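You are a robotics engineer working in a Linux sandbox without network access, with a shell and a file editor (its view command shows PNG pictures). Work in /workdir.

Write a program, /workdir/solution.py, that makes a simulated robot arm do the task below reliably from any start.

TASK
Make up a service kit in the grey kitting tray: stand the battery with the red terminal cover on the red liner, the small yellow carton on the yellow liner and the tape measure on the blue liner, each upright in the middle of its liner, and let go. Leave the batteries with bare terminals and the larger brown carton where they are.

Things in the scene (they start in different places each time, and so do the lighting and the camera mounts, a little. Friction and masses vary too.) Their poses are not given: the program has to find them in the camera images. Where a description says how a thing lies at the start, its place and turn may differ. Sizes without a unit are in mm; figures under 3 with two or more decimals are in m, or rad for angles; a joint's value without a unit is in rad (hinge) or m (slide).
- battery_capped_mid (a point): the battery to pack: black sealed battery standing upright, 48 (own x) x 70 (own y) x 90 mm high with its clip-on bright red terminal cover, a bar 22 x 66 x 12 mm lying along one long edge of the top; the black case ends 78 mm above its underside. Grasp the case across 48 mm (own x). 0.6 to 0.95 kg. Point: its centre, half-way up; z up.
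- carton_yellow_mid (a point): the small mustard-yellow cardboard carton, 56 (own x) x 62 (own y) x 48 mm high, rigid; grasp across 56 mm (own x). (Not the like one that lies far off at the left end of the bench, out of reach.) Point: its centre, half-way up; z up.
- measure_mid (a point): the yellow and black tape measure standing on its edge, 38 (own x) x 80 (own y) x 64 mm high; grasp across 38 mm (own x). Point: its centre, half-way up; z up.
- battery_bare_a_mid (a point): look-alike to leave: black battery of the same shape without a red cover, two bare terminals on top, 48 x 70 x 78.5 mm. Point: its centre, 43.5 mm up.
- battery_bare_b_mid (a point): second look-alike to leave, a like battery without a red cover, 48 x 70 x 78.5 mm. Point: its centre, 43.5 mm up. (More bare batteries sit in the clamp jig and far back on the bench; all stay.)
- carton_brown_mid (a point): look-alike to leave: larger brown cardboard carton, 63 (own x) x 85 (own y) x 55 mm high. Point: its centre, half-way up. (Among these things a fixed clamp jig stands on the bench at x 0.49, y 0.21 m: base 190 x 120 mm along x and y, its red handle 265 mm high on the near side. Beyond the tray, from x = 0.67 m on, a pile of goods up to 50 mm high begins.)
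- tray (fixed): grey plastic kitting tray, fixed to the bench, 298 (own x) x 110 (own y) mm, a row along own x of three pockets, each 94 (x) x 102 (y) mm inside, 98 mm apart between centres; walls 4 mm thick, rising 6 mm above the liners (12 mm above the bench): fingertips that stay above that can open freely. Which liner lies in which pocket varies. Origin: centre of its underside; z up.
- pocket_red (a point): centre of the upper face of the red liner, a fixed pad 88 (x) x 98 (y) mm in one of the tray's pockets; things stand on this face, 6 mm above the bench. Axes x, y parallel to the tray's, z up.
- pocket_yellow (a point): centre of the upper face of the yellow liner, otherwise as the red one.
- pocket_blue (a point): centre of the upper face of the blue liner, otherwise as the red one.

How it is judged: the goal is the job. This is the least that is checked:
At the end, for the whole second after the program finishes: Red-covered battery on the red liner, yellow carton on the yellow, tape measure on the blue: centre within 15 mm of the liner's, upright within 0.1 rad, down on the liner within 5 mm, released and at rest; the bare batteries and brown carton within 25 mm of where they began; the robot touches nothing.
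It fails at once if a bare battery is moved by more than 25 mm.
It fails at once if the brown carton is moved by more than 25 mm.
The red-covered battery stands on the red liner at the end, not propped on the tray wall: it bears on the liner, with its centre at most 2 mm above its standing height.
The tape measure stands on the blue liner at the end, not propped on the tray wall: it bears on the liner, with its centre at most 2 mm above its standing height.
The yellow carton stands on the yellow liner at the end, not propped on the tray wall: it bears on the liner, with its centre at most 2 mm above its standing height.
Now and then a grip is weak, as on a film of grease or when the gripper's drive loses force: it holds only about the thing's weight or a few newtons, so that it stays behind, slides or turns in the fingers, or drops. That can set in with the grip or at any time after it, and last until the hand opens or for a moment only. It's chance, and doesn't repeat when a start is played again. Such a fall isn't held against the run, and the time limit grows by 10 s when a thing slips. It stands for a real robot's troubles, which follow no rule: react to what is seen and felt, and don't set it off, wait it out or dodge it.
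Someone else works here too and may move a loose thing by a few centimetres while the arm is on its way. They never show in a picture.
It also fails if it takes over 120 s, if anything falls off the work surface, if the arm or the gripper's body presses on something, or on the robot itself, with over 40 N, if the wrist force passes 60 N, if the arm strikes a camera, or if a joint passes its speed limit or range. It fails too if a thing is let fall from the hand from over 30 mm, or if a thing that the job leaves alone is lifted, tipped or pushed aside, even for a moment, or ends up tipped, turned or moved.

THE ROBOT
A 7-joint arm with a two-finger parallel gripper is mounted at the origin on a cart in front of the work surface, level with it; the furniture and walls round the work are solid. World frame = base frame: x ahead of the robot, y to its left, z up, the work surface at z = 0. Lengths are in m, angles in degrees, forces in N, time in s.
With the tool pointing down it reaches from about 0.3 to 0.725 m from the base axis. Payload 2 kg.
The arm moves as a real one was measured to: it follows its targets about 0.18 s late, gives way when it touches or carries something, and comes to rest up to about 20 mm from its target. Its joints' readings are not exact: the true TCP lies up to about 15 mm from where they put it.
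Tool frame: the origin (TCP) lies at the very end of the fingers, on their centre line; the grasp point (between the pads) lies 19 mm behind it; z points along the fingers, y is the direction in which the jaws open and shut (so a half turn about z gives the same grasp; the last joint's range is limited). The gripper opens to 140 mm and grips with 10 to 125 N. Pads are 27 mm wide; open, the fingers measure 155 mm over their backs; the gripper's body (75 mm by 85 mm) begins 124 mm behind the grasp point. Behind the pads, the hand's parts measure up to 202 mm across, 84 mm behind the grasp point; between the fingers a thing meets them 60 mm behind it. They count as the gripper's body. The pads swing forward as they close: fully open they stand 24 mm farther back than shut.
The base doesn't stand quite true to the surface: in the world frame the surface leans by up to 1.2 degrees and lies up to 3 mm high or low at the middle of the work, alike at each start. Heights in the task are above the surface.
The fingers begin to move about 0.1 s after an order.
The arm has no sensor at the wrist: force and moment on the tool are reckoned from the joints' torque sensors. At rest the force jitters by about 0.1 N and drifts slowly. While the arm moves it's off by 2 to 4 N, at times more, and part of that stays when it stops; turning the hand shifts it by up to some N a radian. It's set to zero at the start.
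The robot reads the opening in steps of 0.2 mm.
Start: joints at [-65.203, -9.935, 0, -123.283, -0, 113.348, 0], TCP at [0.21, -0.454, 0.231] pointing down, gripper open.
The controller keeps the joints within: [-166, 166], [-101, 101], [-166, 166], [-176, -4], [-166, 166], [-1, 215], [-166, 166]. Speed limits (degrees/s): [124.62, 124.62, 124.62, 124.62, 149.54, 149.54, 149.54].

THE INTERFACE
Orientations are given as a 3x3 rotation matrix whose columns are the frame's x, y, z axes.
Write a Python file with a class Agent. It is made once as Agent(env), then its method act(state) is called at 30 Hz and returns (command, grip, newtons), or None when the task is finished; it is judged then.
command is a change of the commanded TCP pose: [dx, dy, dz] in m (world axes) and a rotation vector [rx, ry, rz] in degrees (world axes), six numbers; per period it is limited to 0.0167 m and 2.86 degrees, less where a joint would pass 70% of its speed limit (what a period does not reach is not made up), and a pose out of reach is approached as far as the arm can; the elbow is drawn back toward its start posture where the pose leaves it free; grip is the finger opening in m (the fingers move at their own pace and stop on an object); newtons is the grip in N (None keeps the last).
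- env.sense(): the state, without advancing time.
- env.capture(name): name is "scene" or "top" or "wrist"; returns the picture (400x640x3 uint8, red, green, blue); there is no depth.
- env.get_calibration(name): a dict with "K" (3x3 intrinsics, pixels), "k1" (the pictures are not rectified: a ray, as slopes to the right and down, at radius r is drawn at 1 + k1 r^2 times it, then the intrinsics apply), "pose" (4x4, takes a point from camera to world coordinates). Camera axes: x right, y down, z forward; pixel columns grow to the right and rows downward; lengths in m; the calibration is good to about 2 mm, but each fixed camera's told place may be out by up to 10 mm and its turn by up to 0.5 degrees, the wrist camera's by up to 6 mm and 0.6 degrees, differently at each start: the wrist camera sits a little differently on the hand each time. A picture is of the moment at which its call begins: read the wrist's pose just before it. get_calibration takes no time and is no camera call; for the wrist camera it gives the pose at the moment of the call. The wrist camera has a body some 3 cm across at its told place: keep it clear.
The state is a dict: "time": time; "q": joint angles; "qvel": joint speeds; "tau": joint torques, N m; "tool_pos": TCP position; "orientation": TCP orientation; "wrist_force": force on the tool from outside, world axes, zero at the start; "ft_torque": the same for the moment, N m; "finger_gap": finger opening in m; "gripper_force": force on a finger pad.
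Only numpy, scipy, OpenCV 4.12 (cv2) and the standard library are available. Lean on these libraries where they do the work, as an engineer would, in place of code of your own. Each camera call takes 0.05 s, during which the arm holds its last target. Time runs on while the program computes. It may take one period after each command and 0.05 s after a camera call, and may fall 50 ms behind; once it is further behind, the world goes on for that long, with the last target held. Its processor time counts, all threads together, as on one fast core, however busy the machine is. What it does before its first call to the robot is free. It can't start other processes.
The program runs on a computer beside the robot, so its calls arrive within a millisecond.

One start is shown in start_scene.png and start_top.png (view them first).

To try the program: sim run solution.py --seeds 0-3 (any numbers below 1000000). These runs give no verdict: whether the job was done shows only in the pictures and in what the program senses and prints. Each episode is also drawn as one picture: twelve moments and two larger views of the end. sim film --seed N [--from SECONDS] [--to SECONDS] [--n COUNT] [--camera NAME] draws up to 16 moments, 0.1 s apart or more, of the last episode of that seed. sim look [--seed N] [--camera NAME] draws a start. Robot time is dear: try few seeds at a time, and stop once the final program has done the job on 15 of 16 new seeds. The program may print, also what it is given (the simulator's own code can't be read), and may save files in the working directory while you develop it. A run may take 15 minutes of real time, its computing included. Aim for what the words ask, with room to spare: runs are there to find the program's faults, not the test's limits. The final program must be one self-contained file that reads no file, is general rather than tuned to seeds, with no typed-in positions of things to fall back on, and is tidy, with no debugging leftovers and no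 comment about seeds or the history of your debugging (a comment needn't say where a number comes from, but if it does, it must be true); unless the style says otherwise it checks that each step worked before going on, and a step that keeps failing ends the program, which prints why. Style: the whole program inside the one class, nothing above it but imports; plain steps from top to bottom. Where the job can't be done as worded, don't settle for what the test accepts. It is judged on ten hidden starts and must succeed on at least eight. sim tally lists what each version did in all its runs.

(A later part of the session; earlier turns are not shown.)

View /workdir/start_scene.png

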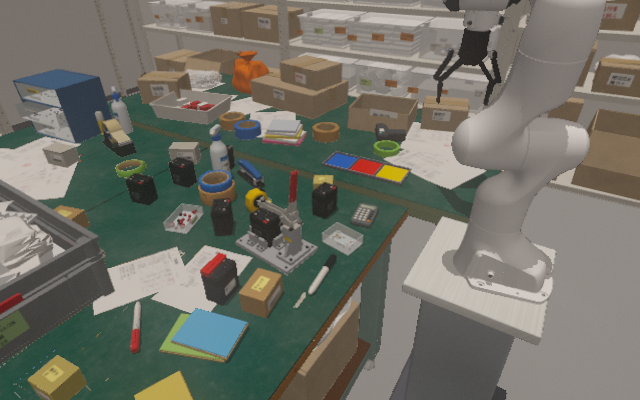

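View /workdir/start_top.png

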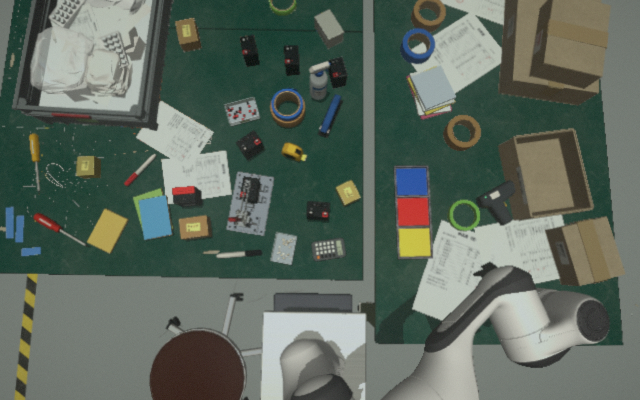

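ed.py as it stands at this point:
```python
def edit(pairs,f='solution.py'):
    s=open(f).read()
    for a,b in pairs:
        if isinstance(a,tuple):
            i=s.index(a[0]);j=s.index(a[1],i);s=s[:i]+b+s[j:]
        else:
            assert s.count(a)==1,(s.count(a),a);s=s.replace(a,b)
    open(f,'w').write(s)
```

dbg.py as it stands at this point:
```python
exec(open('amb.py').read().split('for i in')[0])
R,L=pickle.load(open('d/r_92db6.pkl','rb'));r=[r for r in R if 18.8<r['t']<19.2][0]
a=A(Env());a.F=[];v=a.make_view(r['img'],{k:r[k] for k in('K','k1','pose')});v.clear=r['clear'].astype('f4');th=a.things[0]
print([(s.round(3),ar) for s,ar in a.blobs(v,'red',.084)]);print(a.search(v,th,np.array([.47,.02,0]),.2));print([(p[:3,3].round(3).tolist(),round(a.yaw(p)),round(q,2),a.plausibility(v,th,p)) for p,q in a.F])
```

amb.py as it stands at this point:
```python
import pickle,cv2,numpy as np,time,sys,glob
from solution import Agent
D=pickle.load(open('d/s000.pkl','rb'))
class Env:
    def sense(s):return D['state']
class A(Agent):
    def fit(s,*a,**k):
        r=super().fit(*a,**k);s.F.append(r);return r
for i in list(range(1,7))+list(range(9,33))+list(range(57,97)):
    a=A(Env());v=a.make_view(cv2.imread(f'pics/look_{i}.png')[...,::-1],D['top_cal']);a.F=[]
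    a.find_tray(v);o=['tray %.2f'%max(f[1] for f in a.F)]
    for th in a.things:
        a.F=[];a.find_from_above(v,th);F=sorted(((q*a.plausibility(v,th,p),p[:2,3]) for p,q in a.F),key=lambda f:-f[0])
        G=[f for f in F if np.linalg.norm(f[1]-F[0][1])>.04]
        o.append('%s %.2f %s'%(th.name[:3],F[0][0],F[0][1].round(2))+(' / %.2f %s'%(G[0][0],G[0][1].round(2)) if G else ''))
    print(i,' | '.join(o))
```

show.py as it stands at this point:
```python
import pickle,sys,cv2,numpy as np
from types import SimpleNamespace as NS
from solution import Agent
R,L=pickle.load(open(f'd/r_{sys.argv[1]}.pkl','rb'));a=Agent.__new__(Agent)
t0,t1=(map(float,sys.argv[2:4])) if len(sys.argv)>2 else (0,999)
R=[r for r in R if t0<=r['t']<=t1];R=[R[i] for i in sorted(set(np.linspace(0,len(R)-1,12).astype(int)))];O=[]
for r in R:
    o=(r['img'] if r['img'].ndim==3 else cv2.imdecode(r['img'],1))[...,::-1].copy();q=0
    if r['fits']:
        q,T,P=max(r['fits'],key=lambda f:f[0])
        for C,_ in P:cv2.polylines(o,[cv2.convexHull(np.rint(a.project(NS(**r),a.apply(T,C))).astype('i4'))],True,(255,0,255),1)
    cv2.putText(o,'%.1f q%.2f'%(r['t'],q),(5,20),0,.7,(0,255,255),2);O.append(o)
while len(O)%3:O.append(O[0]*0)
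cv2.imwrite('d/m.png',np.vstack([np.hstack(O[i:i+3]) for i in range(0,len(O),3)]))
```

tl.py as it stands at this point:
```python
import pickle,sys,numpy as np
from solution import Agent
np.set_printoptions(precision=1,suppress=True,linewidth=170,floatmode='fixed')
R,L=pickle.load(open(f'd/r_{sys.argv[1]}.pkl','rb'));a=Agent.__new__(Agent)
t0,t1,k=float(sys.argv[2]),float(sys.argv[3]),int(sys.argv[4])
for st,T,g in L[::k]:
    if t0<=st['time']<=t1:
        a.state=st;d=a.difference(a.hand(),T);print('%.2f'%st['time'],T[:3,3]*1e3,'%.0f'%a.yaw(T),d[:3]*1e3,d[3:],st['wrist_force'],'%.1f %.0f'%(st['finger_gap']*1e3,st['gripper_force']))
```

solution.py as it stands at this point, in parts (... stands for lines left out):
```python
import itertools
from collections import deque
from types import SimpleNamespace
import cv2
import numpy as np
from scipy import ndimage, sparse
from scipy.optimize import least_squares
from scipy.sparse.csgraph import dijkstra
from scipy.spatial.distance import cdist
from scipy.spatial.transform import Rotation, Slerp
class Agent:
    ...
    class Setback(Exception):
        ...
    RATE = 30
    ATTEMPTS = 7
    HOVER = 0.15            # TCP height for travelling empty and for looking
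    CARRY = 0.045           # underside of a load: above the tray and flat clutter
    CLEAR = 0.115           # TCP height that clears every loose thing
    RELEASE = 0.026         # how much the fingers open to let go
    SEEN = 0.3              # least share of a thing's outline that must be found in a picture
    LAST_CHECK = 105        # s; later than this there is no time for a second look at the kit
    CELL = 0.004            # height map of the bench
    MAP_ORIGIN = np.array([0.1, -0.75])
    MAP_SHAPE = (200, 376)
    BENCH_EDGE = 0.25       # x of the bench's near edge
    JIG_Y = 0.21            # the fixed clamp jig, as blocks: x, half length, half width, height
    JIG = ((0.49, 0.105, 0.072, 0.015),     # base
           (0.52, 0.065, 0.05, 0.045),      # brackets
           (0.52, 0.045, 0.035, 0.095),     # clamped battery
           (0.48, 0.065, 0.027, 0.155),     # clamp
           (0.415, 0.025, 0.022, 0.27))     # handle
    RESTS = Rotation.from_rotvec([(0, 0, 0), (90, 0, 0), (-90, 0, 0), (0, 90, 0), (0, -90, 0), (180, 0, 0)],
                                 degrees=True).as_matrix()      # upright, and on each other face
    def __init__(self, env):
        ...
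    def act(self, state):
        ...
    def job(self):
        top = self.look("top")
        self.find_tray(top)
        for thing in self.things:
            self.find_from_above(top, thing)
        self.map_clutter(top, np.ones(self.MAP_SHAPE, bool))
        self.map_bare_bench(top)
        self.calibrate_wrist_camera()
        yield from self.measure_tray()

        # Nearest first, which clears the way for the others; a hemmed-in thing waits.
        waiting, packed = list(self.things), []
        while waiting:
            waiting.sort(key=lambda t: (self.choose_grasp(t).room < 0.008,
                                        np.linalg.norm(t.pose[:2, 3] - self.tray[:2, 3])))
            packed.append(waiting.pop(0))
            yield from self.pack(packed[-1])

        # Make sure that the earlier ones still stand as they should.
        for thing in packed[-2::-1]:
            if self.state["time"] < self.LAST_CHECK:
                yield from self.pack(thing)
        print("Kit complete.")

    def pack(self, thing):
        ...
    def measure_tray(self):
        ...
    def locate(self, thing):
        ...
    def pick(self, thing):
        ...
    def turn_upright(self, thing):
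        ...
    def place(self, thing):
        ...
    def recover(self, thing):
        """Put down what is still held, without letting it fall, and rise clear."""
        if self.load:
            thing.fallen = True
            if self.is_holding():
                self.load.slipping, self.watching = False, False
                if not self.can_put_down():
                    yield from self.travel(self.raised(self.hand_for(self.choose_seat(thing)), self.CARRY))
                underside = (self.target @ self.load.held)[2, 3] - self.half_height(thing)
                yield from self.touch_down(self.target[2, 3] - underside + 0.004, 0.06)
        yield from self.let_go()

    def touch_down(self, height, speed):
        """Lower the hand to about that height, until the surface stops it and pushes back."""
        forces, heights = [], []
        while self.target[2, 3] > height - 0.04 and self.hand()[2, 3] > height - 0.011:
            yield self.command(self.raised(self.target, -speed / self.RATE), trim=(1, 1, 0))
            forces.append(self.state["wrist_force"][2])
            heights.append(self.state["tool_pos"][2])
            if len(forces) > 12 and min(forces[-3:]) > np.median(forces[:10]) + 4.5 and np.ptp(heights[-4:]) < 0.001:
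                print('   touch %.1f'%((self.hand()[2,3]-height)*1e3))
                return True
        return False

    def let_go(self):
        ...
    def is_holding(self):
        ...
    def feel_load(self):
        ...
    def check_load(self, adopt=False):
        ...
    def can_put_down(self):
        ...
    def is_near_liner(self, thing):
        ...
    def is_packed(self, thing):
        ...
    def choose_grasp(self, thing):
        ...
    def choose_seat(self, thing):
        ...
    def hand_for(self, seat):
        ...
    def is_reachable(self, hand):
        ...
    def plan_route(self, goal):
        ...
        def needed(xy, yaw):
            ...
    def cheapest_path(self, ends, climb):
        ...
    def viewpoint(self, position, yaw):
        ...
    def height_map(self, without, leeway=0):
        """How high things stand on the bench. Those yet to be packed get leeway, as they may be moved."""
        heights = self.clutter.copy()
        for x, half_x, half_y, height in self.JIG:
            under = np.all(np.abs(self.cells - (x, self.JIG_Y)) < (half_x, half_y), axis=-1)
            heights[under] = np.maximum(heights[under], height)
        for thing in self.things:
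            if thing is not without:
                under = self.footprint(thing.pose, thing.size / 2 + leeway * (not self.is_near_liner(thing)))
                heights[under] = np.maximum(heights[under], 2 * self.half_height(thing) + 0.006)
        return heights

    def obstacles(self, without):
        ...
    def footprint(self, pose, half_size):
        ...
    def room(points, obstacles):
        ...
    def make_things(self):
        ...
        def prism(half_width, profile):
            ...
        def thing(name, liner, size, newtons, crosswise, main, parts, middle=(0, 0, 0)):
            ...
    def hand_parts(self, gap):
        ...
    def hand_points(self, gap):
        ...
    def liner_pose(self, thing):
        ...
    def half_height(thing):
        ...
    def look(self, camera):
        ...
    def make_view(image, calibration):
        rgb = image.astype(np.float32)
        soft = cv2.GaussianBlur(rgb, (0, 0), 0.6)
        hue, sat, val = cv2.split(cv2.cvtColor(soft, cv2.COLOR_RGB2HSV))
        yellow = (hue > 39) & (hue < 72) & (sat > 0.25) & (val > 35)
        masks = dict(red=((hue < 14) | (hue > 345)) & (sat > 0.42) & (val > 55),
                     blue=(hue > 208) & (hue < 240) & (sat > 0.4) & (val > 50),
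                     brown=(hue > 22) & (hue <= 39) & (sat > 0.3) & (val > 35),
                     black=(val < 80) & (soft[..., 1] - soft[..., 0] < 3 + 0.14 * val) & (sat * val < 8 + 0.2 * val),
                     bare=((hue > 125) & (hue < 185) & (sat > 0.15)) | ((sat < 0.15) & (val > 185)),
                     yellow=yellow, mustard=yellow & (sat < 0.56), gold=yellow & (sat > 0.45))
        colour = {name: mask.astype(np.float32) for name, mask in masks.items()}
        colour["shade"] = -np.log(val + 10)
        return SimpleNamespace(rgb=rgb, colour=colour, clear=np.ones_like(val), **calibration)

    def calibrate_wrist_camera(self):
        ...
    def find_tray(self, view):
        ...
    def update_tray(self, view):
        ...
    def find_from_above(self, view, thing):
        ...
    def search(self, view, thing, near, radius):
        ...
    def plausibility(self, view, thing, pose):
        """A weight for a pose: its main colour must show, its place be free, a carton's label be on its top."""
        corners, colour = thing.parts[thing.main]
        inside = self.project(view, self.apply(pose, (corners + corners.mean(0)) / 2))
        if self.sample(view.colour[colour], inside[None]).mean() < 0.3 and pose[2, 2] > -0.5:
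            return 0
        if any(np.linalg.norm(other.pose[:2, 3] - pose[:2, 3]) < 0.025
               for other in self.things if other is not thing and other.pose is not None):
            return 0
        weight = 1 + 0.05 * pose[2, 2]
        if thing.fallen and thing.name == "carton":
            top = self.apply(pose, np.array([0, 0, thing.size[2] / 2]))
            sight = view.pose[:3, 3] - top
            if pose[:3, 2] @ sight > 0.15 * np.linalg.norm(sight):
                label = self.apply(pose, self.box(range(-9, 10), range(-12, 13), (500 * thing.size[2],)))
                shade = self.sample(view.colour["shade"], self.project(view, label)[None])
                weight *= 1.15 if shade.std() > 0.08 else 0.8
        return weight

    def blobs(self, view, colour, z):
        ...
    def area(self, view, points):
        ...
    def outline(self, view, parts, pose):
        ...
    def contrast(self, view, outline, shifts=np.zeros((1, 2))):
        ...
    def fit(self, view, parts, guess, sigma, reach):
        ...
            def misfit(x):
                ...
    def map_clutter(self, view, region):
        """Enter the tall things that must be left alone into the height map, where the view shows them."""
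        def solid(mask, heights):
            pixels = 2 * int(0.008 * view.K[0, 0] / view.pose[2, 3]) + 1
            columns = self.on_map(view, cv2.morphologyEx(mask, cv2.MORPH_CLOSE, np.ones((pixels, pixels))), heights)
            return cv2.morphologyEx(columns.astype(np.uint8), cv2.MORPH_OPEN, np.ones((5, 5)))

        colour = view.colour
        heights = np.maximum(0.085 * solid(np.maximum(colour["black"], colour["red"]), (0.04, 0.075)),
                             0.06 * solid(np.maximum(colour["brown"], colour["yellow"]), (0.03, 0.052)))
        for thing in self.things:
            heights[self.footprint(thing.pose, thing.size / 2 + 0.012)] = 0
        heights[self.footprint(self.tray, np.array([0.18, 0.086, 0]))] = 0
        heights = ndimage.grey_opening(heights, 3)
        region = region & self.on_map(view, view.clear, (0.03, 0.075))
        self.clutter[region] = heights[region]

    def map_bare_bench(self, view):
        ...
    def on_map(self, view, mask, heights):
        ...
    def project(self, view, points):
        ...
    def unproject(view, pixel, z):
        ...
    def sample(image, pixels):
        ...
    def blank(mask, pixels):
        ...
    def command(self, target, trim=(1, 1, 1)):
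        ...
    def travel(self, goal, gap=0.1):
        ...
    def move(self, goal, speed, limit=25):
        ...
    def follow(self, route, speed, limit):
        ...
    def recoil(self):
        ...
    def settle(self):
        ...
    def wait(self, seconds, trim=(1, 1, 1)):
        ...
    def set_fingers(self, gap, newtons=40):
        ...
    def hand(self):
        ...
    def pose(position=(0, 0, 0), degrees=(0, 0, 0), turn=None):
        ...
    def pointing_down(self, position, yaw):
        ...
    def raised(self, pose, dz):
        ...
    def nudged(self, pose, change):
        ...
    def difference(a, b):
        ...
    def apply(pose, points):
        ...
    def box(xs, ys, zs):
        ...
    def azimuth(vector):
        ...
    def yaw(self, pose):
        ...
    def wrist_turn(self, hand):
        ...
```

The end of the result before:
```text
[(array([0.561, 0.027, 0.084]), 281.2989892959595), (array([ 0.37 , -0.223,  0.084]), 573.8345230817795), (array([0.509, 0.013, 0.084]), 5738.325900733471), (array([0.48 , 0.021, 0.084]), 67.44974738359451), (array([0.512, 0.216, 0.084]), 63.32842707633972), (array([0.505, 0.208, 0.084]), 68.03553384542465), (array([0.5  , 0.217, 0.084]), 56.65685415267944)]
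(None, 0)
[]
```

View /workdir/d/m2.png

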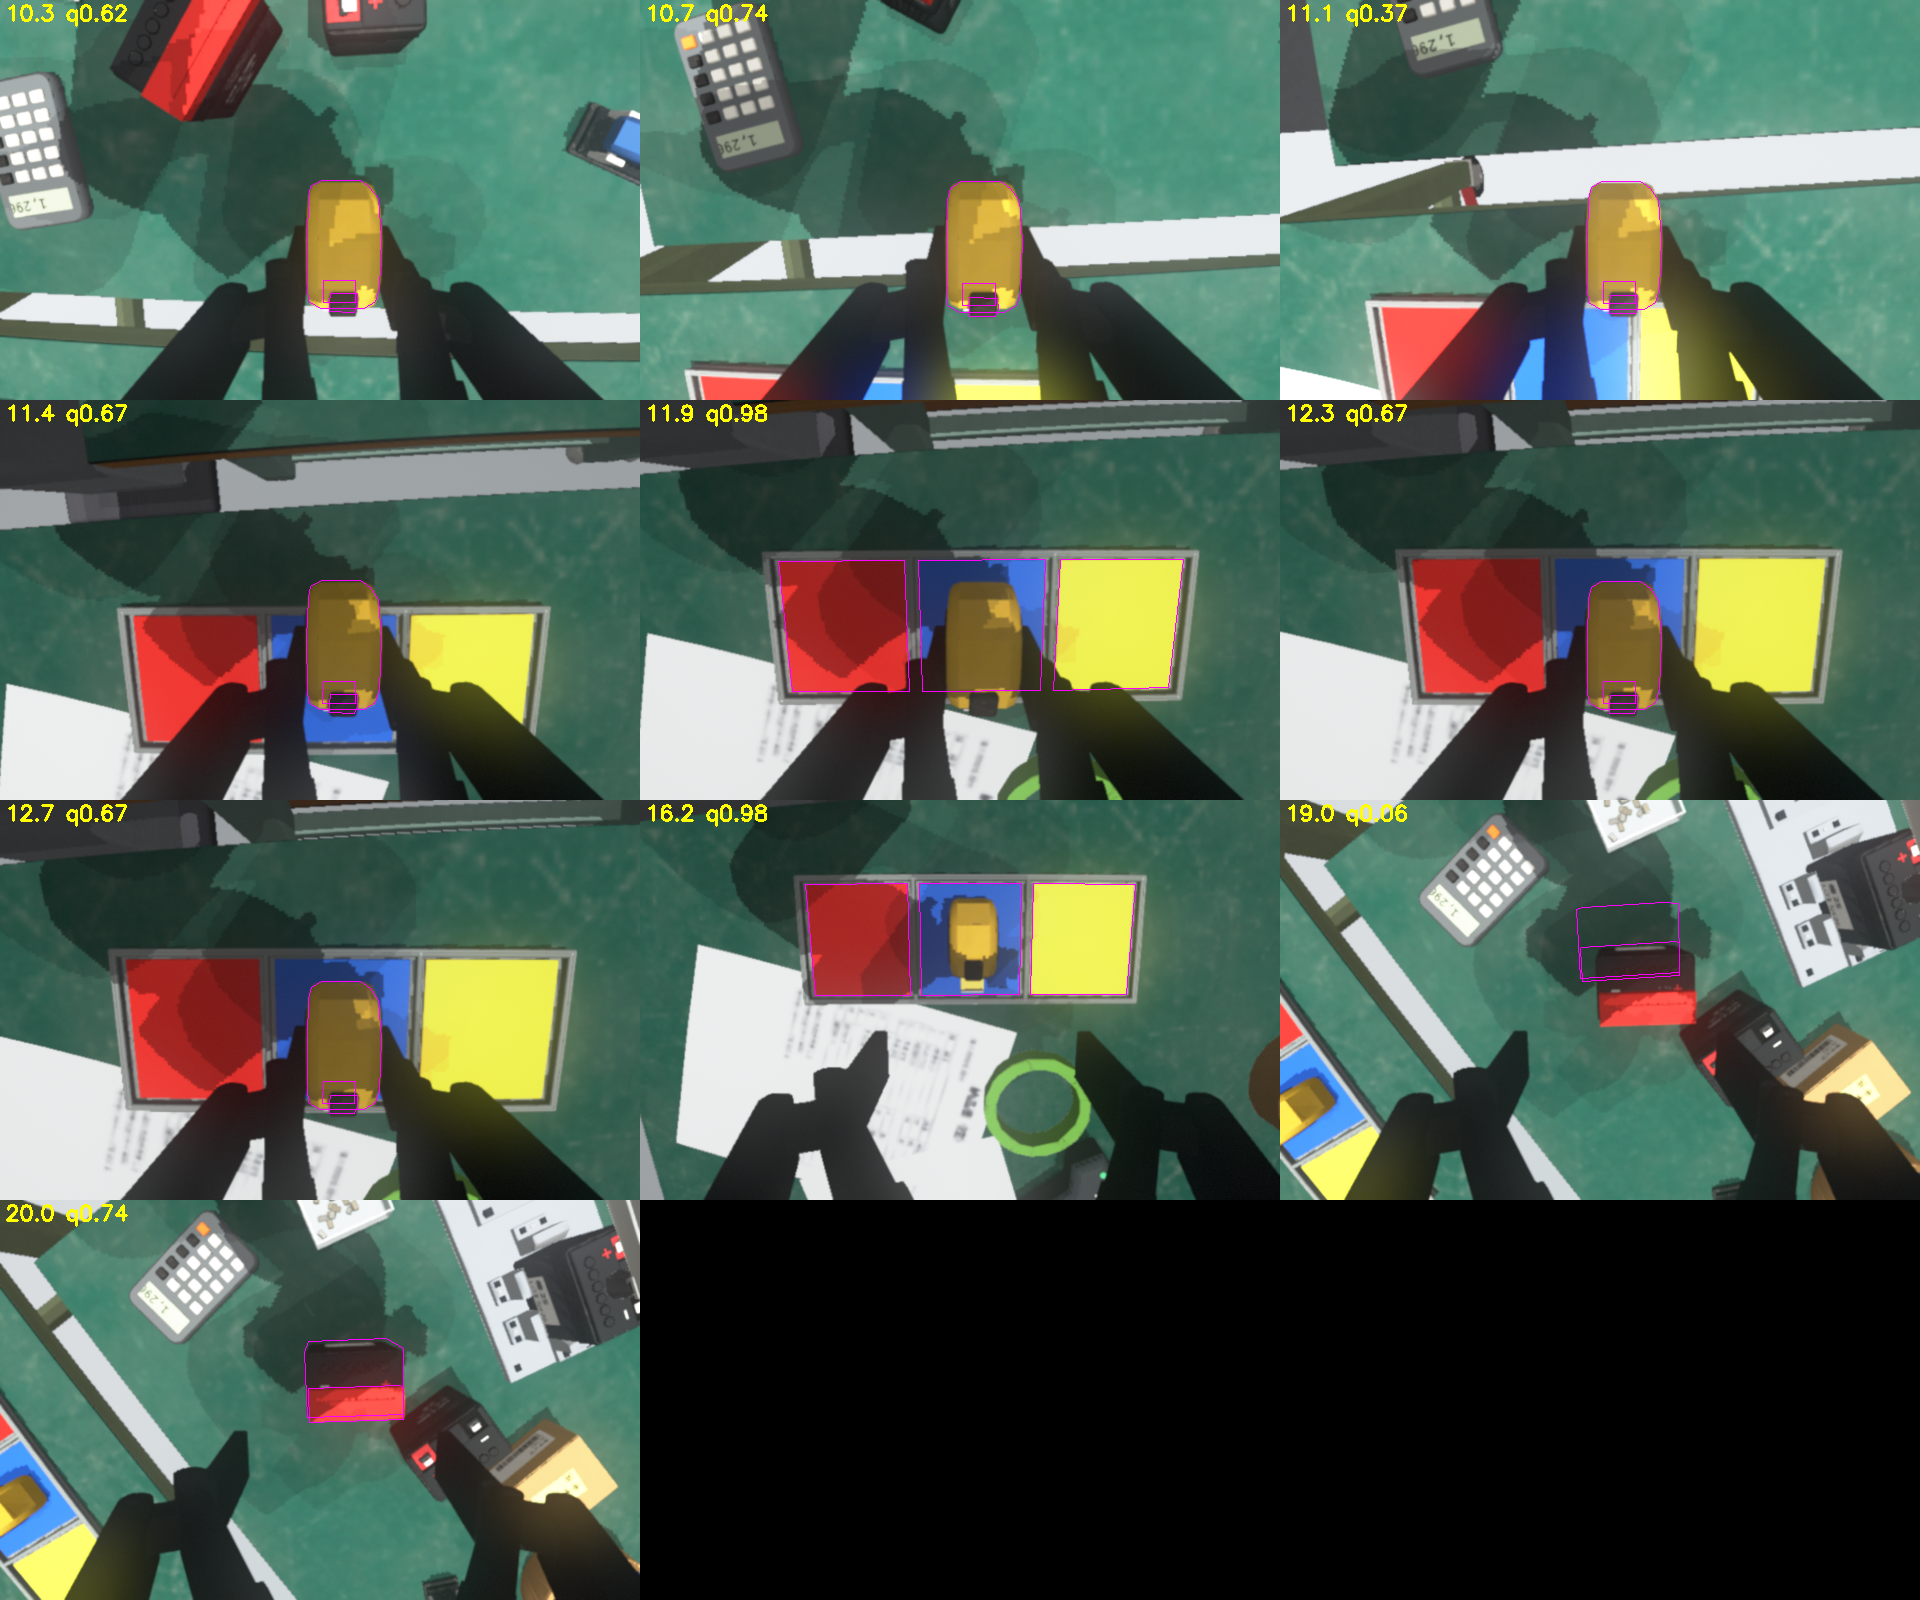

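```bash
cd /workdir; cat > replay.py <<'E'
import pickle,glob,cv2,numpy as np,collections
from solution import Agent
a=Agent.__new__(Agent);a.things=a.make_things();Q=collections.defaultdict(list)
for f in glob.glob('d/r_*.pkl'):
    try:R,L=pickle.load(open(f,'rb'))
    except Exception: continue
    for r in R[2:]:
        im=r['img'] if r['img'].ndim==3 else cv2.imdecode(r['img'],1);v=a.make_view(im,{k:r[k] for k in('K','k1','pose')});v.clear=(r['clear'] if r['clear'].shape==(400,640) else cv2.imdecode(r['clear'],0)).astype('f4')
        for th in a.things:
            F=[x for x in r['fits'] if len(x[2])==len(th.parts) and x[2][0][1]==th.parts[0][1] and x[0]>.3]
            if F:
                q,T,_=max(F,key=lambda x:x[0]);p,q=a.fit(v,th.parts,T,(8,8,4,0,0,3),6)
                Q[th.name,'held' if r['gap']<.065 else 'tray' if T[1,3]<-.2 else 'bench'].append(q)
for k in sorted(Q):print(k,len(Q[k]),np.percentile(Q[k],[0,5,25,50]).round(2))
E
python3 replay.py; cat > e5.py <<'E'
from ed import edit
edit([
(("        yellow = (hue > 39)","        colour = {name"),'''        chroma = sat * val
        reddish = (hue < 14) | (hue > 345)
        red = reddish & (sat > 0.42) & (chroma > 55)        # fainter red is glow on something black
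        yellow = (hue > 39) & (hue < 72) & (sat > 0.25) & (val > 35)
        black = (val < 85) & (soft[..., 1] - soft[..., 0] < 3 + 0.14 * val) & (chroma < 8 + 0.2 * val)
        masks = dict(red=red, black=black | (reddish & ~red & (val < 110)),
                     yellow=yellow, mustard=yellow & (sat < 0.56), gold=yellow & (sat > 0.45) & (chroma > 45),
                     blue=(hue > 208) & (hue < 240) & (sat > 0.4) & (val > 50),
                     brown=(hue > 14) & (hue <= 39) & (sat > 0.3) & (val > 35),
                     bare=((hue > 125) & (hue < 185) & (sat > 0.15)) | ((sat < 0.15) & (val > 185)))
'''),
(("        colour = view.colour\n        heights","        for thing in self.things:\n            heights[self.footprint(thing.pose, thing.size / 2 + 0.012"),'''        batteries = np.maximum(view.colour["black"], view.colour["red"])
        anything = np.max([batteries, view.colour["brown"], view.colour["yellow"]], axis=0)
        heights = np.maximum(0.085 * solid(batteries, (0.04, 0.075)), 0.06 * solid(anything, (0.03, 0.052)))
'''),
("self.hand()[2, 3] > height - 0.011","self.hand()[2, 3] > height - 0.016"),
("self.target[2, 3] > height - 0.04 ","self.target[2, 3] > height - 0.045 "),
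("len(forces) > 12 and min(forces[-3:]) > np.median(forces[:10])","len(forces) > 9 and min(forces[-3:]) > np.median(forces[:7])"),
("underside + 0.004, 0.06)","underside + 0.008, 0.05)"),
])
E
python3 e5.py; echo; python3 replay.py; python3 dbg.py | tail -1;  python3 amb.py > d/amb.txt; cat > amb2.py <<'E'
import re
for l in open('/workdir/d/amb.txt'):
    for p in l.split('|')[1:]:
        q=[float(x) for x in re.findall(r'(?:^ \w+|/) (\d\.\d\d)',p)]
        if q[0]<.72 or len(q)>1 and q[0]-q[1]<.35: print(l.split()[0],p.strip())
E
python3 amb2.py; wc -l d/amb.txt
```

```text
('battery', 'bench') 16 [0.74 0.75 0.79 0.83]
('battery', 'held') 98 [0.58 0.64 0.76 0.78]
('battery', 'tray') 13 [0.49 0.49 0.55 0.56]
('carton', 'bench') 16 [0.81 0.88 0.92 0.95]
('carton', 'held') 88 [0.65 0.81 0.89 0.96]
('carton', 'tray') 11 [0.84 0.84 0.89 0.93]
('tape measure', 'bench') 18 [0.59 0.61 0.72 0.81]
('tape measure', 'held') 96 [0.37 0.48 0.74 0.79]
('tape measure', 'tray') 9 [0.84 0.84 0.84 0.85]

('battery', 'bench') 16 [0.79 0.79 0.81 0.86]
('battery', 'held') 98 [0.7  0.74 0.77 0.78]
('battery', 'tray') 13 [0.58 0.61 0.63 0.69]
('carton', 'bench') 16 [0.81 0.88 0.92 0.95]
('carton', 'held') 88 [0.65 0.81 0.89 0.96]
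('carton', 'tray') 11 [0.84 0.84 0.89 0.93]
('tape measure', 'bench') 18 [0.6  0.62 0.72 0.81]
('tape measure', 'held') 96 [0.43 0.51 0.76 0.81]
('tape measure', 'tray') 9 [0.83 0.83 0.83 0.84]
[([0.49, 0.015, 0.043], -31, np.float64(0.82), np.float64(1.05)), ([0.511, 0.002, 0.047], 149, np.float64(0.62), np.float64(1.05)), ([0.49, 0.015, 0.043], -31, np.float64(0.81), np.float64(1.05)), ([0.49, 0.015, 0.043], -31, np.float64(0.82), np.float64(1.05)), ([0.511, 0.002, 0.047], 149, np.float64(0.62), np.float64(1.05)), ([0.511, 0.002, 0.047], 149, np.float64(0.61), np.float64(1.05)), ([0.486, 0.013, 0.045], -12, np.float64(0.25), np.float64(1.05)), ([0.497, -0.003, 0.045], 58, np.float64(0.21), 0)]
24 car 0.71 [0.56 0.33]
30 tap 0.70 [0.53 0.4 ]
86 tap 0.60 [0.52 0.38]
70 d/amb.txt
```

```bash
cd /workdir; cat > inj.py <<'E'

_Dev = Agent
class Agent(_Dev):
    PLAN = @@
    def job(s):
        top = s.look("top"); s.find_tray(top)
        for t in s.things: s.find_from_above(top, t)
        s.map_clutter(top, np.ones(s.MAP_SHAPE, bool)); s.map_bare_bench(top); s.calibrate_wrist_camera()
        yield from s.measure_tray()
        for k, axis, times in s.PLAN:
            t = s.things[k]
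            for _ in range(times):
                yield from s.locate(t)
                ax = axis
                opts=[]
                for sg in (1,-1):
                  for lean in (45,-45):
                    above = s.pointing_down(t.pose[:3,3], s.azimuth(sg*t.pose[:3,ax])+90)
                    h = s.raised(above, max(.025-s.half_height(t),0)) @ s.pose(degrees=(0,lean,0))
                    h2 = h @ s.pose(degrees=(0,-2*lean,0))
                    if _ and h[:3,2] @ t.pose[:3,2] < 0: continue
                    room=min(s.room(s.apply(x,s.hand_points(t.size[ax]+.03)),s.obstacles(t)) for x in (h,h2))
                    opts.append((min(room,.02)-(not s.is_reachable(h))-(not s.is_reachable(h2)),h))
                room,h=max(opts,key=lambda o:o[0]); print('INJECT',t.name,axis,room)
                if room<.005: break
                s.choose_grasp=lambda t: SimpleNamespace(hand=h,opening=t.size[ax]+.03,width=t.size[ax],room=room)
                yield from s.pick(t); del s.choose_grasp
                yield from s.turn_upright(t)
                p=s.target@s.load.held; t.pose=p
                yield from s.move(s.raised(s.target,.025-(p[2,3]-s.half_height(t))),.1)
                yield from s.touch_down(s.target[2,3]-.025,.03)
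                yield from s.let_go(); print('LAID',np.round(t.pose[2,:3],1))
                t.fallen=True; t.pose=s.pose(t.pose[:3,3]+(.02,-.03,0),(0,0,20))
            yield from s.pack(t)
        print('done')
E
cat > inj.sh <<'E'
cat solution.py devtail.py inj.py | sed "s/@@/$2/" > dev_$1.py; sim run dev_$1.py --seeds $1
E
sh inj.sh 17 "[(0,0,1)]"; sh inj.sh 12 "[(2,1,1)]";  sh inj.sh 2 "[(1,0,1)]"
```

```text
seed 17: ran (26.07 s, 0.96 s of it while the program computed)
  peaks (forces smoothed over 0.04 s; joint_speed as a share of its limit): {'wrist_N': 9.02, 'joint_speed': 0.52}
  printed:
       at 7.5 battery [0.562 0.379 0.05 ] -15 [0. 0. 1.] 0.78
    INJECT battery 0 -0.9996762595192209
       at 8.3 battery [0.562 0.378 0.05 ] -15 [0. 0. 1.] 0.72
       grasp room 47 spare 15 width 48 [ 0. -0. -1.]
       touch -0.7
       at 24.7 battery [ 0.524 -0.433  0.045] -2 [0. 0. 1.] 0.61
       on liner battery [ 1.2 -0.  36.7] -179.2
    done
    log 21a52
seed 17 drawn, picture: /workdir/pics/film_21_17.png
1 run
seed 12: ran (22.68 s, 1.05 s of it while the program computed)
  peaks (forces smoothed over 0.04 s; joint_speed as a share of its limit): {'wrist_N': 6.06, 'joint_speed': 0.53}
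  printed:
       at 5.2 tape measure [0.549 0.361 0.037] 175 [0. 0. 1.] 0.82
    INJECT tape measure 1 -0.98
       at 6.1 tape measure [0.548 0.361 0.039] 174 [0. 0. 1.] 0.82
       grasp room 40 spare 15 width 38 [-0.  0. -1.]
       touch -0.7
       at 21.1 tape measure [ 0.464 -0.291  0.035] 173 [0. 0. 1.] 0.92
       on liner tape measure [ 1.7 -1.6 29.3] -179.8
    done
    log 64931
seed 12 drawn, picture: /workdir/pics/film_22_12.png
1 run
seed 2: ran (25.28 s, 0.9 s of it while the program computed)
  peaks (forces smoothed over 0.04 s; joint_speed as a share of its limit): {'wrist_N': 8.6, 'joint_speed': 0.53}; upsets: ['battery_capped was moved 19 mm at 8.1 s']
  printed:
       at 6.4 carton [0.579 0.416 0.026] 88 [0. 0. 1.] 1.0
    INJECT carton 0 -0.992447182688828
       at 7.2 carton [0.578 0.416 0.026] -92 [0. 0. 1.] 1.01
       grasp room 107 spare 15 width 56 [-0. -0. -1.]
       touch -2.2
       at 23.8 carton [ 0.396 -0.344  0.026] 179 [0. 0. 1.] 1.01
       on liner carton [-0.9  1.2 22. ] 179.6
    done
    log ca6f9
seed 2 drawn, picture: /workdir/pics/film_23_2.png
1 run
```

```bash
cd /workdir; sed -i 's/-(not s.is_reachable(h))-(not s.is_reachable(h2))/-(abs(s.wrist_turn(h))>130)/; s/room=min(s.room.*/room=min(s.room(s.apply(x,s.hand_points(t.size[ax]+.03)),s.obstacles(t)) for x in (h,h2))/' inj.py; sh inj.sh 3 "[(0,1,1)]"; sh inj.sh 10 "[(2,1,1)]";  sh inj.sh 12 "[(1,1,1)]"
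```

```text
seed 3: ran (17.52 s, 0.66 s of it while the program computed)
  peaks (forces smoothed over 0.04 s; joint_speed as a share of its limit): {'wrist_N': 10.11, 'joint_speed': 0.53}; upsets: ['battery_capped was moved 25 mm at 2.9 s']
  printed:
       at 3.8 battery [ 0.553 -0.068  0.045] 164 [0. 0. 1.] 0.85
    INJECT battery 1 0.003650326601290116
       at 4.6 battery [ 0.554 -0.067  0.046] 163 [0. 0. 1.] 0.86
       grasp room 24 spare 15 width 48 [-0.  0. -1.]
       touch -1.7
       at 16.1 battery [ 0.528 -0.297  0.046] -177 [0. 0. 1.] 0.72
       on liner battery [ 1.  -0.6 40.8] 0.2
    done
    log 4d3fa
seed 3 drawn, picture: /workdir/pics/film_24_3.png
1 run
seed 10: ran (72.38 s, 9.47 s of it while the program computed)
  peaks (forces smoothed over 0.04 s; joint_speed as a share of its limit): {'wrist_N': 9.1, 'joint_speed': 0.72}
  printed:
       at 3.8 tape measure [ 0.484 -0.04   0.035] 179 [0. 0. 1.] 0.92
    INJECT tape measure 1 0.01508998447545938
       grasp room 15 spare 15 width 66 [-0.7  0.  -0.7]
    LAID [-1.   0.   0.1]
       at 21.4 tape measure [ 0.5   -0.063  0.022] 17 [0. 0. 1.] 0.24
    21.4 s, tape measure: not seen where it was expected
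       at 28.4 tape measure [ 0.494 -0.058  0.029] 180 [ 0. -1.  0.] 0.53
       grasp room 1000 spare 15 width 38 [ 0.   0.7 -0.7]
    31.6 s, tape measure: it has moved
       at 34.0 tape measure [ 0.495 -0.058  0.026] 180 [ 0. -1.  0.] 0.57
       grasp room 1000 spare 15 width 38 [ 0.   0.7 -0.7]
    40.0 s, tape measure: the fingers closed to 0 mm
       at 43.2 tape measure [ 0.486 -0.023  0.017] -61 [-1.  0.  0.] 0.0
    43.2 s, tape measure: not seen where it was expected
       at 49.7 tape measure [ 0.488 -0.024  0.016] -109 [-1.  0.  0.] 0.0
    49.7 s, tape measure: not seen where it was expected
       at 56.2 tape measure [ 0.488 -0.024  0.015] -109 [-1.  0.  0.] 0.0
    56.2 s, tape measure: not seen where it was expected
       at 62.6 tape measure [0.551 0.032 0.033] 159 [ 0. -1.  0.] 0.45
       at 64.1 tape measure [ 0.49  -0.023  0.019] -168 [-1.  0.  0.] 0.33
       grasp room 21 spare 15 width 64 [-0. -0. -1.]
    66.8 s, tape measure: it has moved
       at 68.5 tape measure [0.548 0.03  0.035] -112 [ 0. -1.  0.] 0.38
       at 70.0 tape measure [0.55  0.031 0.035] -113 [ 0. -1.  0.] 0.48
    70.0 s, tape measure: it does not stand upright in the middle of its liner
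    Stopped: could not pack the tape measure: it does not stand upright in the middle of its liner
    log 7a1c9
seed 10 drawn, picture: /workdir/pics/film_25_10.png
1 run
seed 12: ran (18.0 s, 0.87 s of it while the program computed)
  peaks (forces smoothed over 0.04 s; joint_speed as a share of its limit): {'wrist_N': 6.9, 'joint_speed': 0.53}
  printed:
       at 4.0 carton [ 0.609 -0.041  0.023] 166 [0. 0. 1.] 1.03
    INJECT carton 1 0.003863675497430774
       at 4.8 carton [ 0.608 -0.04   0.025] -14 [0. 0. 1.] 1.0
       grasp room 27 spare 15 width 56 [-0.  0. -1.]
       touch -3.4
       at 16.5 carton [ 0.561 -0.309  0.028] -7 [0. 0. 1.] 0.99
       on liner carton [ 1.4 -0.4 20.9] 0.1
    done
    log 64931
seed 12 drawn, picture: /workdir/pics/film_26_12.png
1 run
```

```bash
cd /workdir; python3 show.py 7a1c9 12 50
```

View /workdir/d/m.png

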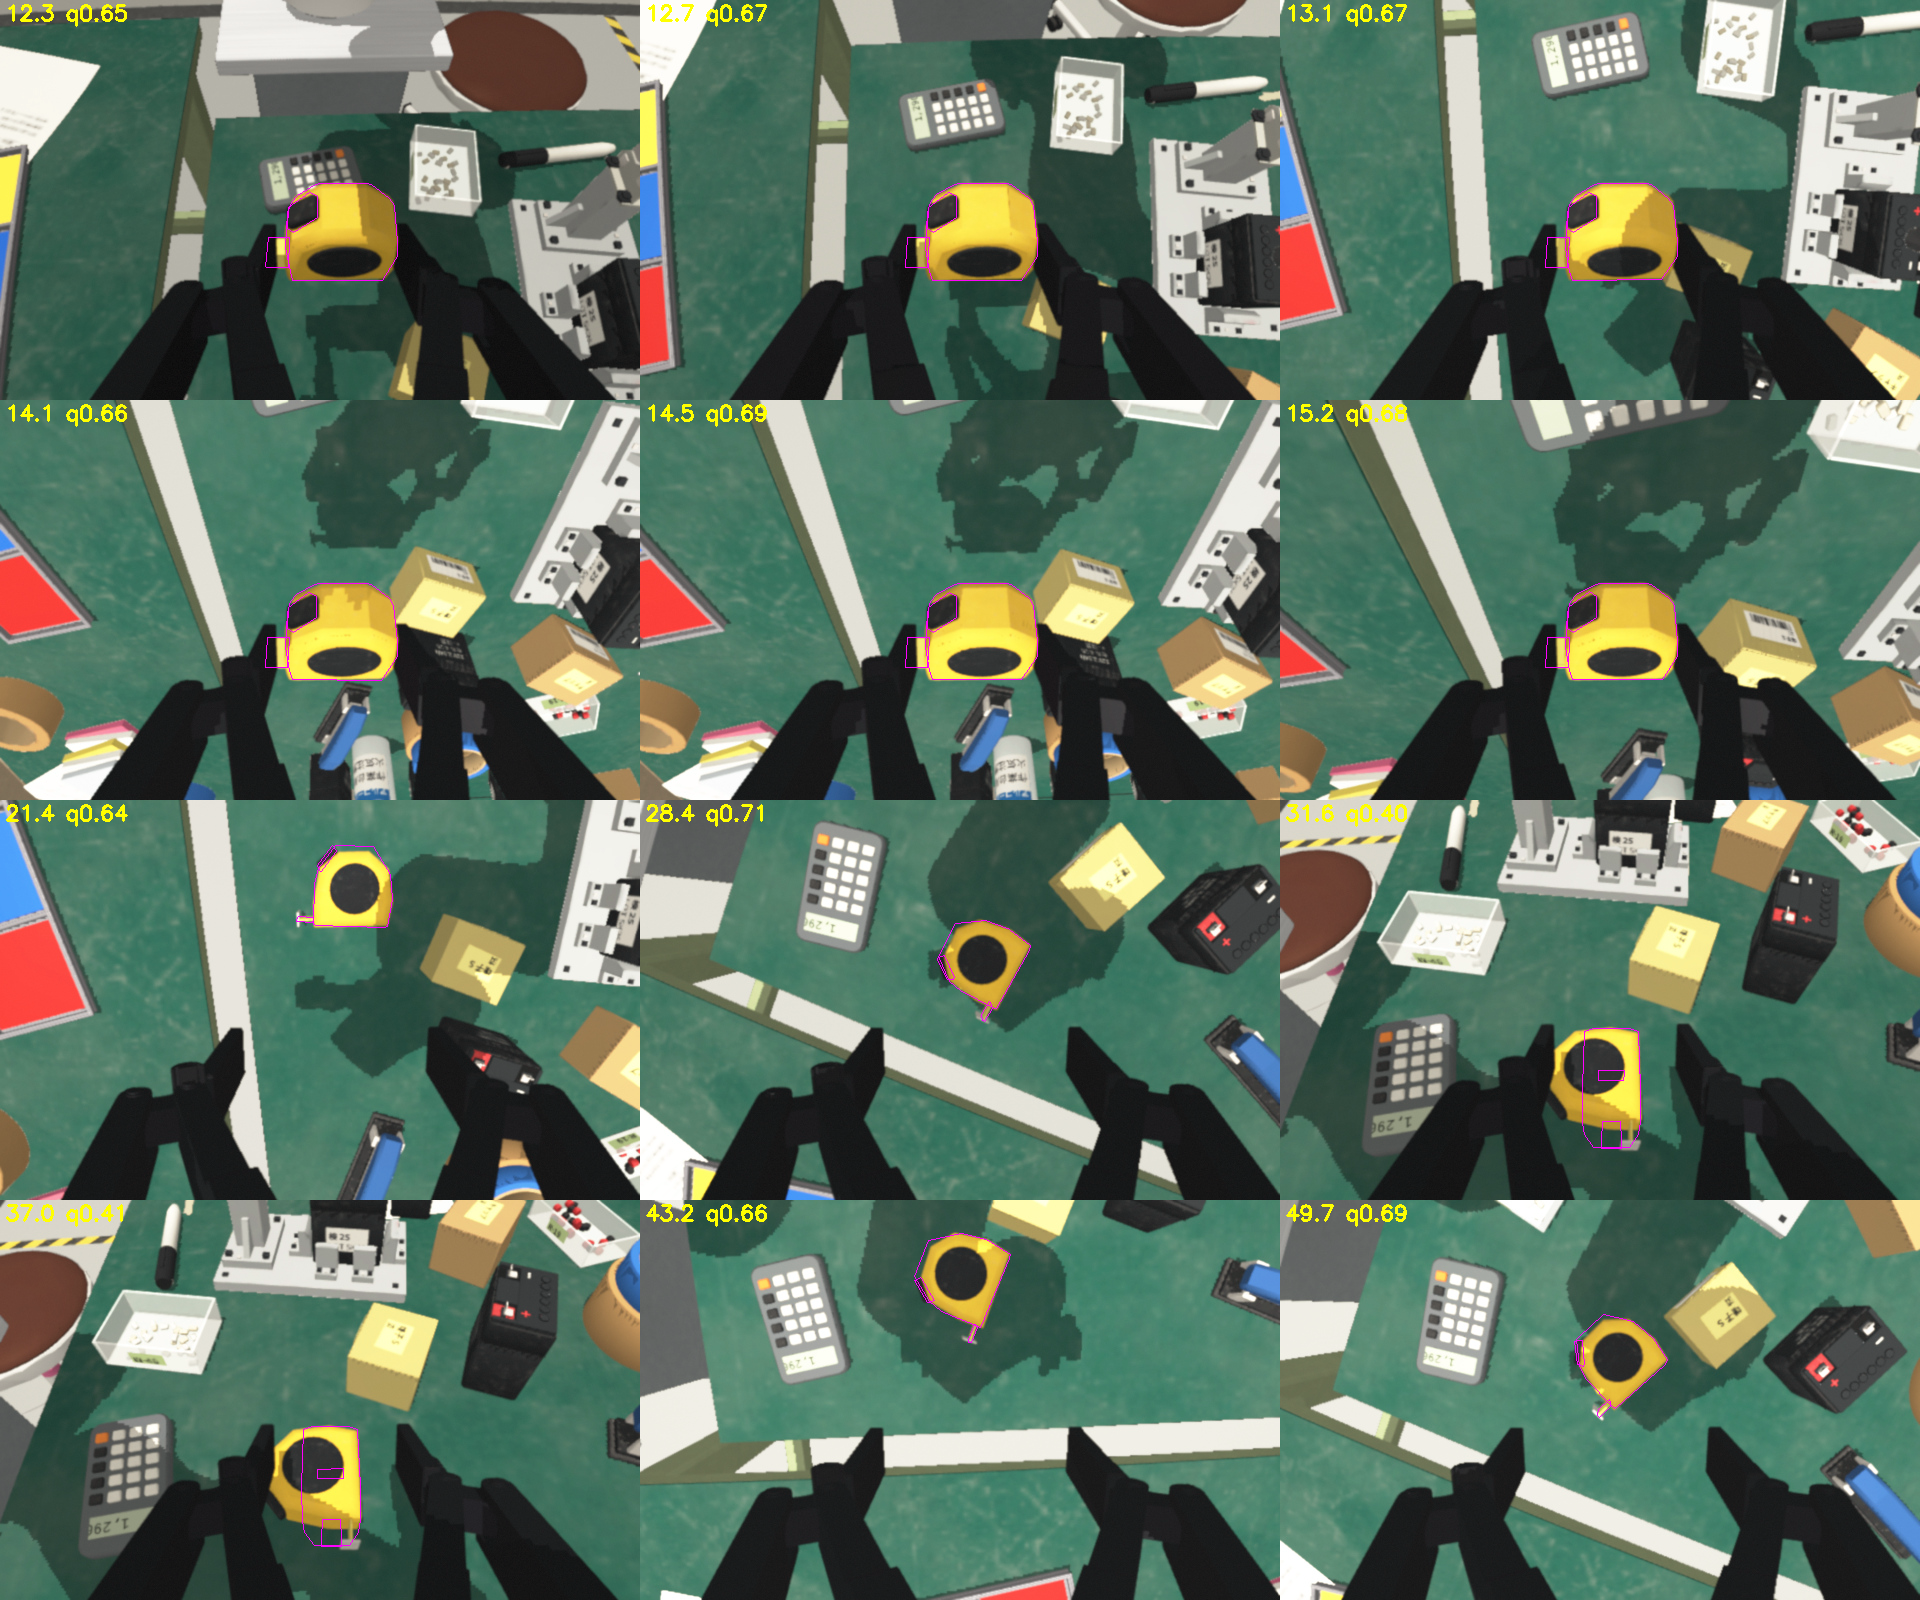

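```bash
cd /workdir; cat > e6.py <<'E'
from ed import edit
edit([
("(corners + corners.mean(0)) / 2))","0.75 * corners + 0.25 * corners.mean(0)))"),
("pose[:2, 3]) < 0.025\n","pose[:2, 3]) < 0.035\n"),
])
E
python3 e6.py; python3 amb.py > d/amb.txt;python3 amb2.py; wc -l d/amb.txt; sed -i 's/if room<.005/if room<.002/' inj.py; sh inj.sh 10 "[(2,1,1)]"; sh inj.sh 3 "[(0,1,1)]";  sh inj.sh 12 "[(1,1,1)]"
```

```text
24 car 0.71 [0.56 0.33]
30 tap 0.70 [0.53 0.4 ]
86 tap 0.60 [0.52 0.38]
70 d/amb.txt
seed 10: ran (59.54 s, 2.79 s of it while the program computed)
  peaks (forces smoothed over 0.04 s; joint_speed as a share of its limit): {'wrist_N': 9.84, 'joint_speed': 0.72}
  printed:
       at 3.8 tape measure [ 0.484 -0.04   0.035] 179 [0. 0. 1.] 0.93
    INJECT tape measure 1 0.015004117236143637
       grasp room 15 spare 15 width 66 [-0.7  0.  -0.7]
    LAID [-1.   0.   0.2]
       at 21.4 tape measure [ 0.485 -0.055  0.021] 176 [-1.  0.  0.] 0.65
       grasp room 40 spare 15 width 66 [-0. -0. -1.]
       touch -2.9
       at 35.2 tape measure [ 0.449 -0.396  0.021] 102 [-1.  0.  0.] 0.67
       on liner tape measure [ 1.   1.7 15.2] -162.3
       grasp room 1000 spare 15 width 66 [ 0.1 -0.7 -0.7]
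    38.5 s, tape measure: it has moved
       at 41.1 tape measure [ 0.45  -0.395  0.021] 103 [-1.  0.  0.] 0.66
       on liner tape measure [ 1.2  1.7 15.2] -162.3
       grasp room 1000 spare 15 width 66 [ 0.2 -0.7 -0.7]
       touch -1.4
       at 58.0 tape measure [ 0.452 -0.391  0.029] -170 [0. 0. 1.] 0.85
       on liner tape measure [-4.2  4.  21.7] -2.1
    done
    log 7a1c9
seed 10 drawn, picture: /workdir/pics/film_27_10.png
1 run
seed 3: ran (8.32 s, 0.44 s of it while the program computed)
  peaks (forces smoothed over 0.04 s; joint_speed as a share of its limit): {'wrist_N': 2.68, 'joint_speed': 0.7}; upsets: ['battery_capped was moved 25 mm at 2.9 s']
  printed:
       at 3.7 battery [ 0.553 -0.068  0.045] 163 [0. 0. 1.] 0.85
    INJECT battery 1 0.003292951423884184
       grasp room 3 spare 15 width 70 [ 0.7 -0.2 -0.7]
    Stopped: it has moved
    log 4d3fa
seed 3 drawn, picture: /workdir/pics/film_28_3.png
1 run
seed 12: ran (8.85 s, 0.5 s of it while the program computed)
  peaks (forces smoothed over 0.04 s; joint_speed as a share of its limit): {'wrist_N': 2.84, 'joint_speed': 0.69}
  printed:
       at 3.9 carton [ 0.609 -0.041  0.023] 166 [0. 0. 1.] 1.03
    INJECT carton 1 0.0039004977681615575
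       grasp room 4 spare 15 width 62 [ 0.7 -0.2 -0.7]
    Stopped: it has moved
    log 64931
seed 12 drawn, picture: /workdir/pics/film_29_12.png
1 run
```

```bash
cd /workdir; python3 - <<'E'
import pickle,numpy as np
for n,t0,t1 in(('4d3fa',3,9),('64931',3,9),('7a1c9',34,47)):
    R,L=pickle.load(open(f'd/r_{n}.pkl','rb'))
    for r in R:
        F=[f for f in r['fits'] if len(f[2])!=3 or f[2][0][1]=='black']
        if t0<r['t']<t1 and F:
            q,T,P=max(F,key=lambda f:f[0]);print(n,round(r['t'],1),round(q,2),(T[:3,3]*1e3).round(1),(r['hand'][:3,3]*1e3).round())
E
python3 tl.py 4d3fa 4 9 6; python3 show.py 4d3fa 3 9
```

View /workdir/d/m.png

```text
4d3fa 3.7 0.81 [553.3 -67.7  45. ] [ 547. -132.  152.]
4d3fa 7.0 0.77 [556.3 -55.6  44.1] [552. -66. 107.]
64931 3.9 0.99 [608.6 -40.9  23.1] [594. -72. 149.]
64931 7.5 0.92 [613.4 -30.   26.4] [605. -43.  63.]
7a1c9 35.2 0.67 [ 448.6 -395.7   20.9] [ 456. -446.  154.]
7a1c9 38.5 0.68 [ 459.4 -393.2   22.1] [ 447. -395.   53.]
7a1c9 41.1 0.66 [ 450.1 -395.4   21.4] [ 461. -447.  151.]
7a1c9 44.3 0.7 [ 460.5 -394.7   22.1] [ 447. -394.   53.]
7a1c9 46.0 0.67 [ 464.6 -395.6   23.6] [ 462. -395.   27.]
7a1c9 46.4 0.67 [ 464.9 -395.    23.9] [ 462. -395.   27.]
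7a1c9 46.8 0.69 [ 470.9 -399.    45.9] [ 468. -400.   49.]
4.04 [ 550.4 -132.4  149.4] -106 [-6.1 -6.8 -0.5] [ 0.0  0.4 -2.6] [ 0.1 -0.1 -1.2] 100.0 0
4.24 [ 550.7 -124.7  145.3] -96 [ -5.4 -11.9   3.4] [ -0.1   0.4 -11.7] [-0.4 -1.1 -1.1] 100.0 0
4.44 [ 551.2 -114.0  139.6] -81 [ -3.8 -12.1   7.7] [ -0.1   0.6 -16.8] [-1.0 -2.1 -0.3] 100.0 0
4.64 [ 551.7 -103.4  133.9] -66 [ -1.9 -11.0   9.8] [ -0.0   0.7 -17.5] [-0.8 -0.6 -0.6] 100.0 0
4.84 [552.2 -92.7 128.3] -51 [  0.4 -12.8   8.7] [  0.0   0.3 -17.5] [-0.6 -0.0  0.3] 100.0 0
5.04 [552.7 -82.0 122.6] -37 [  0.2 -14.9   6.5] [  0.1   0.0 -17.4] [-0.0 -1.3 -1.6] 100.0 0
5.24 [553.1 -71.9 117.2] -22 [ -0.7 -15.1   5.8] [  0.1  -0.1 -17.2] [-0.2  0.1 -1.6] 100.0 0
5.44 [553.3 -67.7 115.0] -17 [-0.6 -8.8  3.3] [ 3.6  9.1 -7.5] [-0.6 -0.8 -0.9] 100.0 0
5.64 [553.3 -67.7 115.0] -17 [22.1 -2.7 -5.6] [ 6.3 15.5 -1.3] [ 1.1 -1.1 -1.4] 100.0 0
5.84 [553.3 -67.7 115.0] -17 [23.0 -0.7 -8.3] [ 5.5 17.6  1.0] [ 0.2 -1.0 -1.3] 100.0 0
6.04 [553.3 -67.7 115.0] -17 [ 8.8  3.4 -4.1] [ 3.6 14.9  1.2] [-1.7  1.4 -2.4] 100.0 0
6.24 [553.3 -67.7 115.0] -17 [ 2.5 -1.5  0.6] [ 2.4 11.2  0.5] [-1.1  0.8 -0.7] 100.0 0
6.44 [553.3 -67.7 113.9] -17 [-0.6 -4.6  2.1] [ 1.7 10.5 -0.1] [-0.1  0.4 -0.8] 100.0 0
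6.64 [553.3 -67.7 107.2] -17 [-0.4  1.0  7.9] [1.0 9.9 0.3] [-0.7  0.3  0.2] 100.0 0
6.84 [553.3 -67.7 105.0] -17 [-0.3  3.5  5.1] [0.7 9.2 0.1] [-1.3  0.4  0.1] 100.0 0
```

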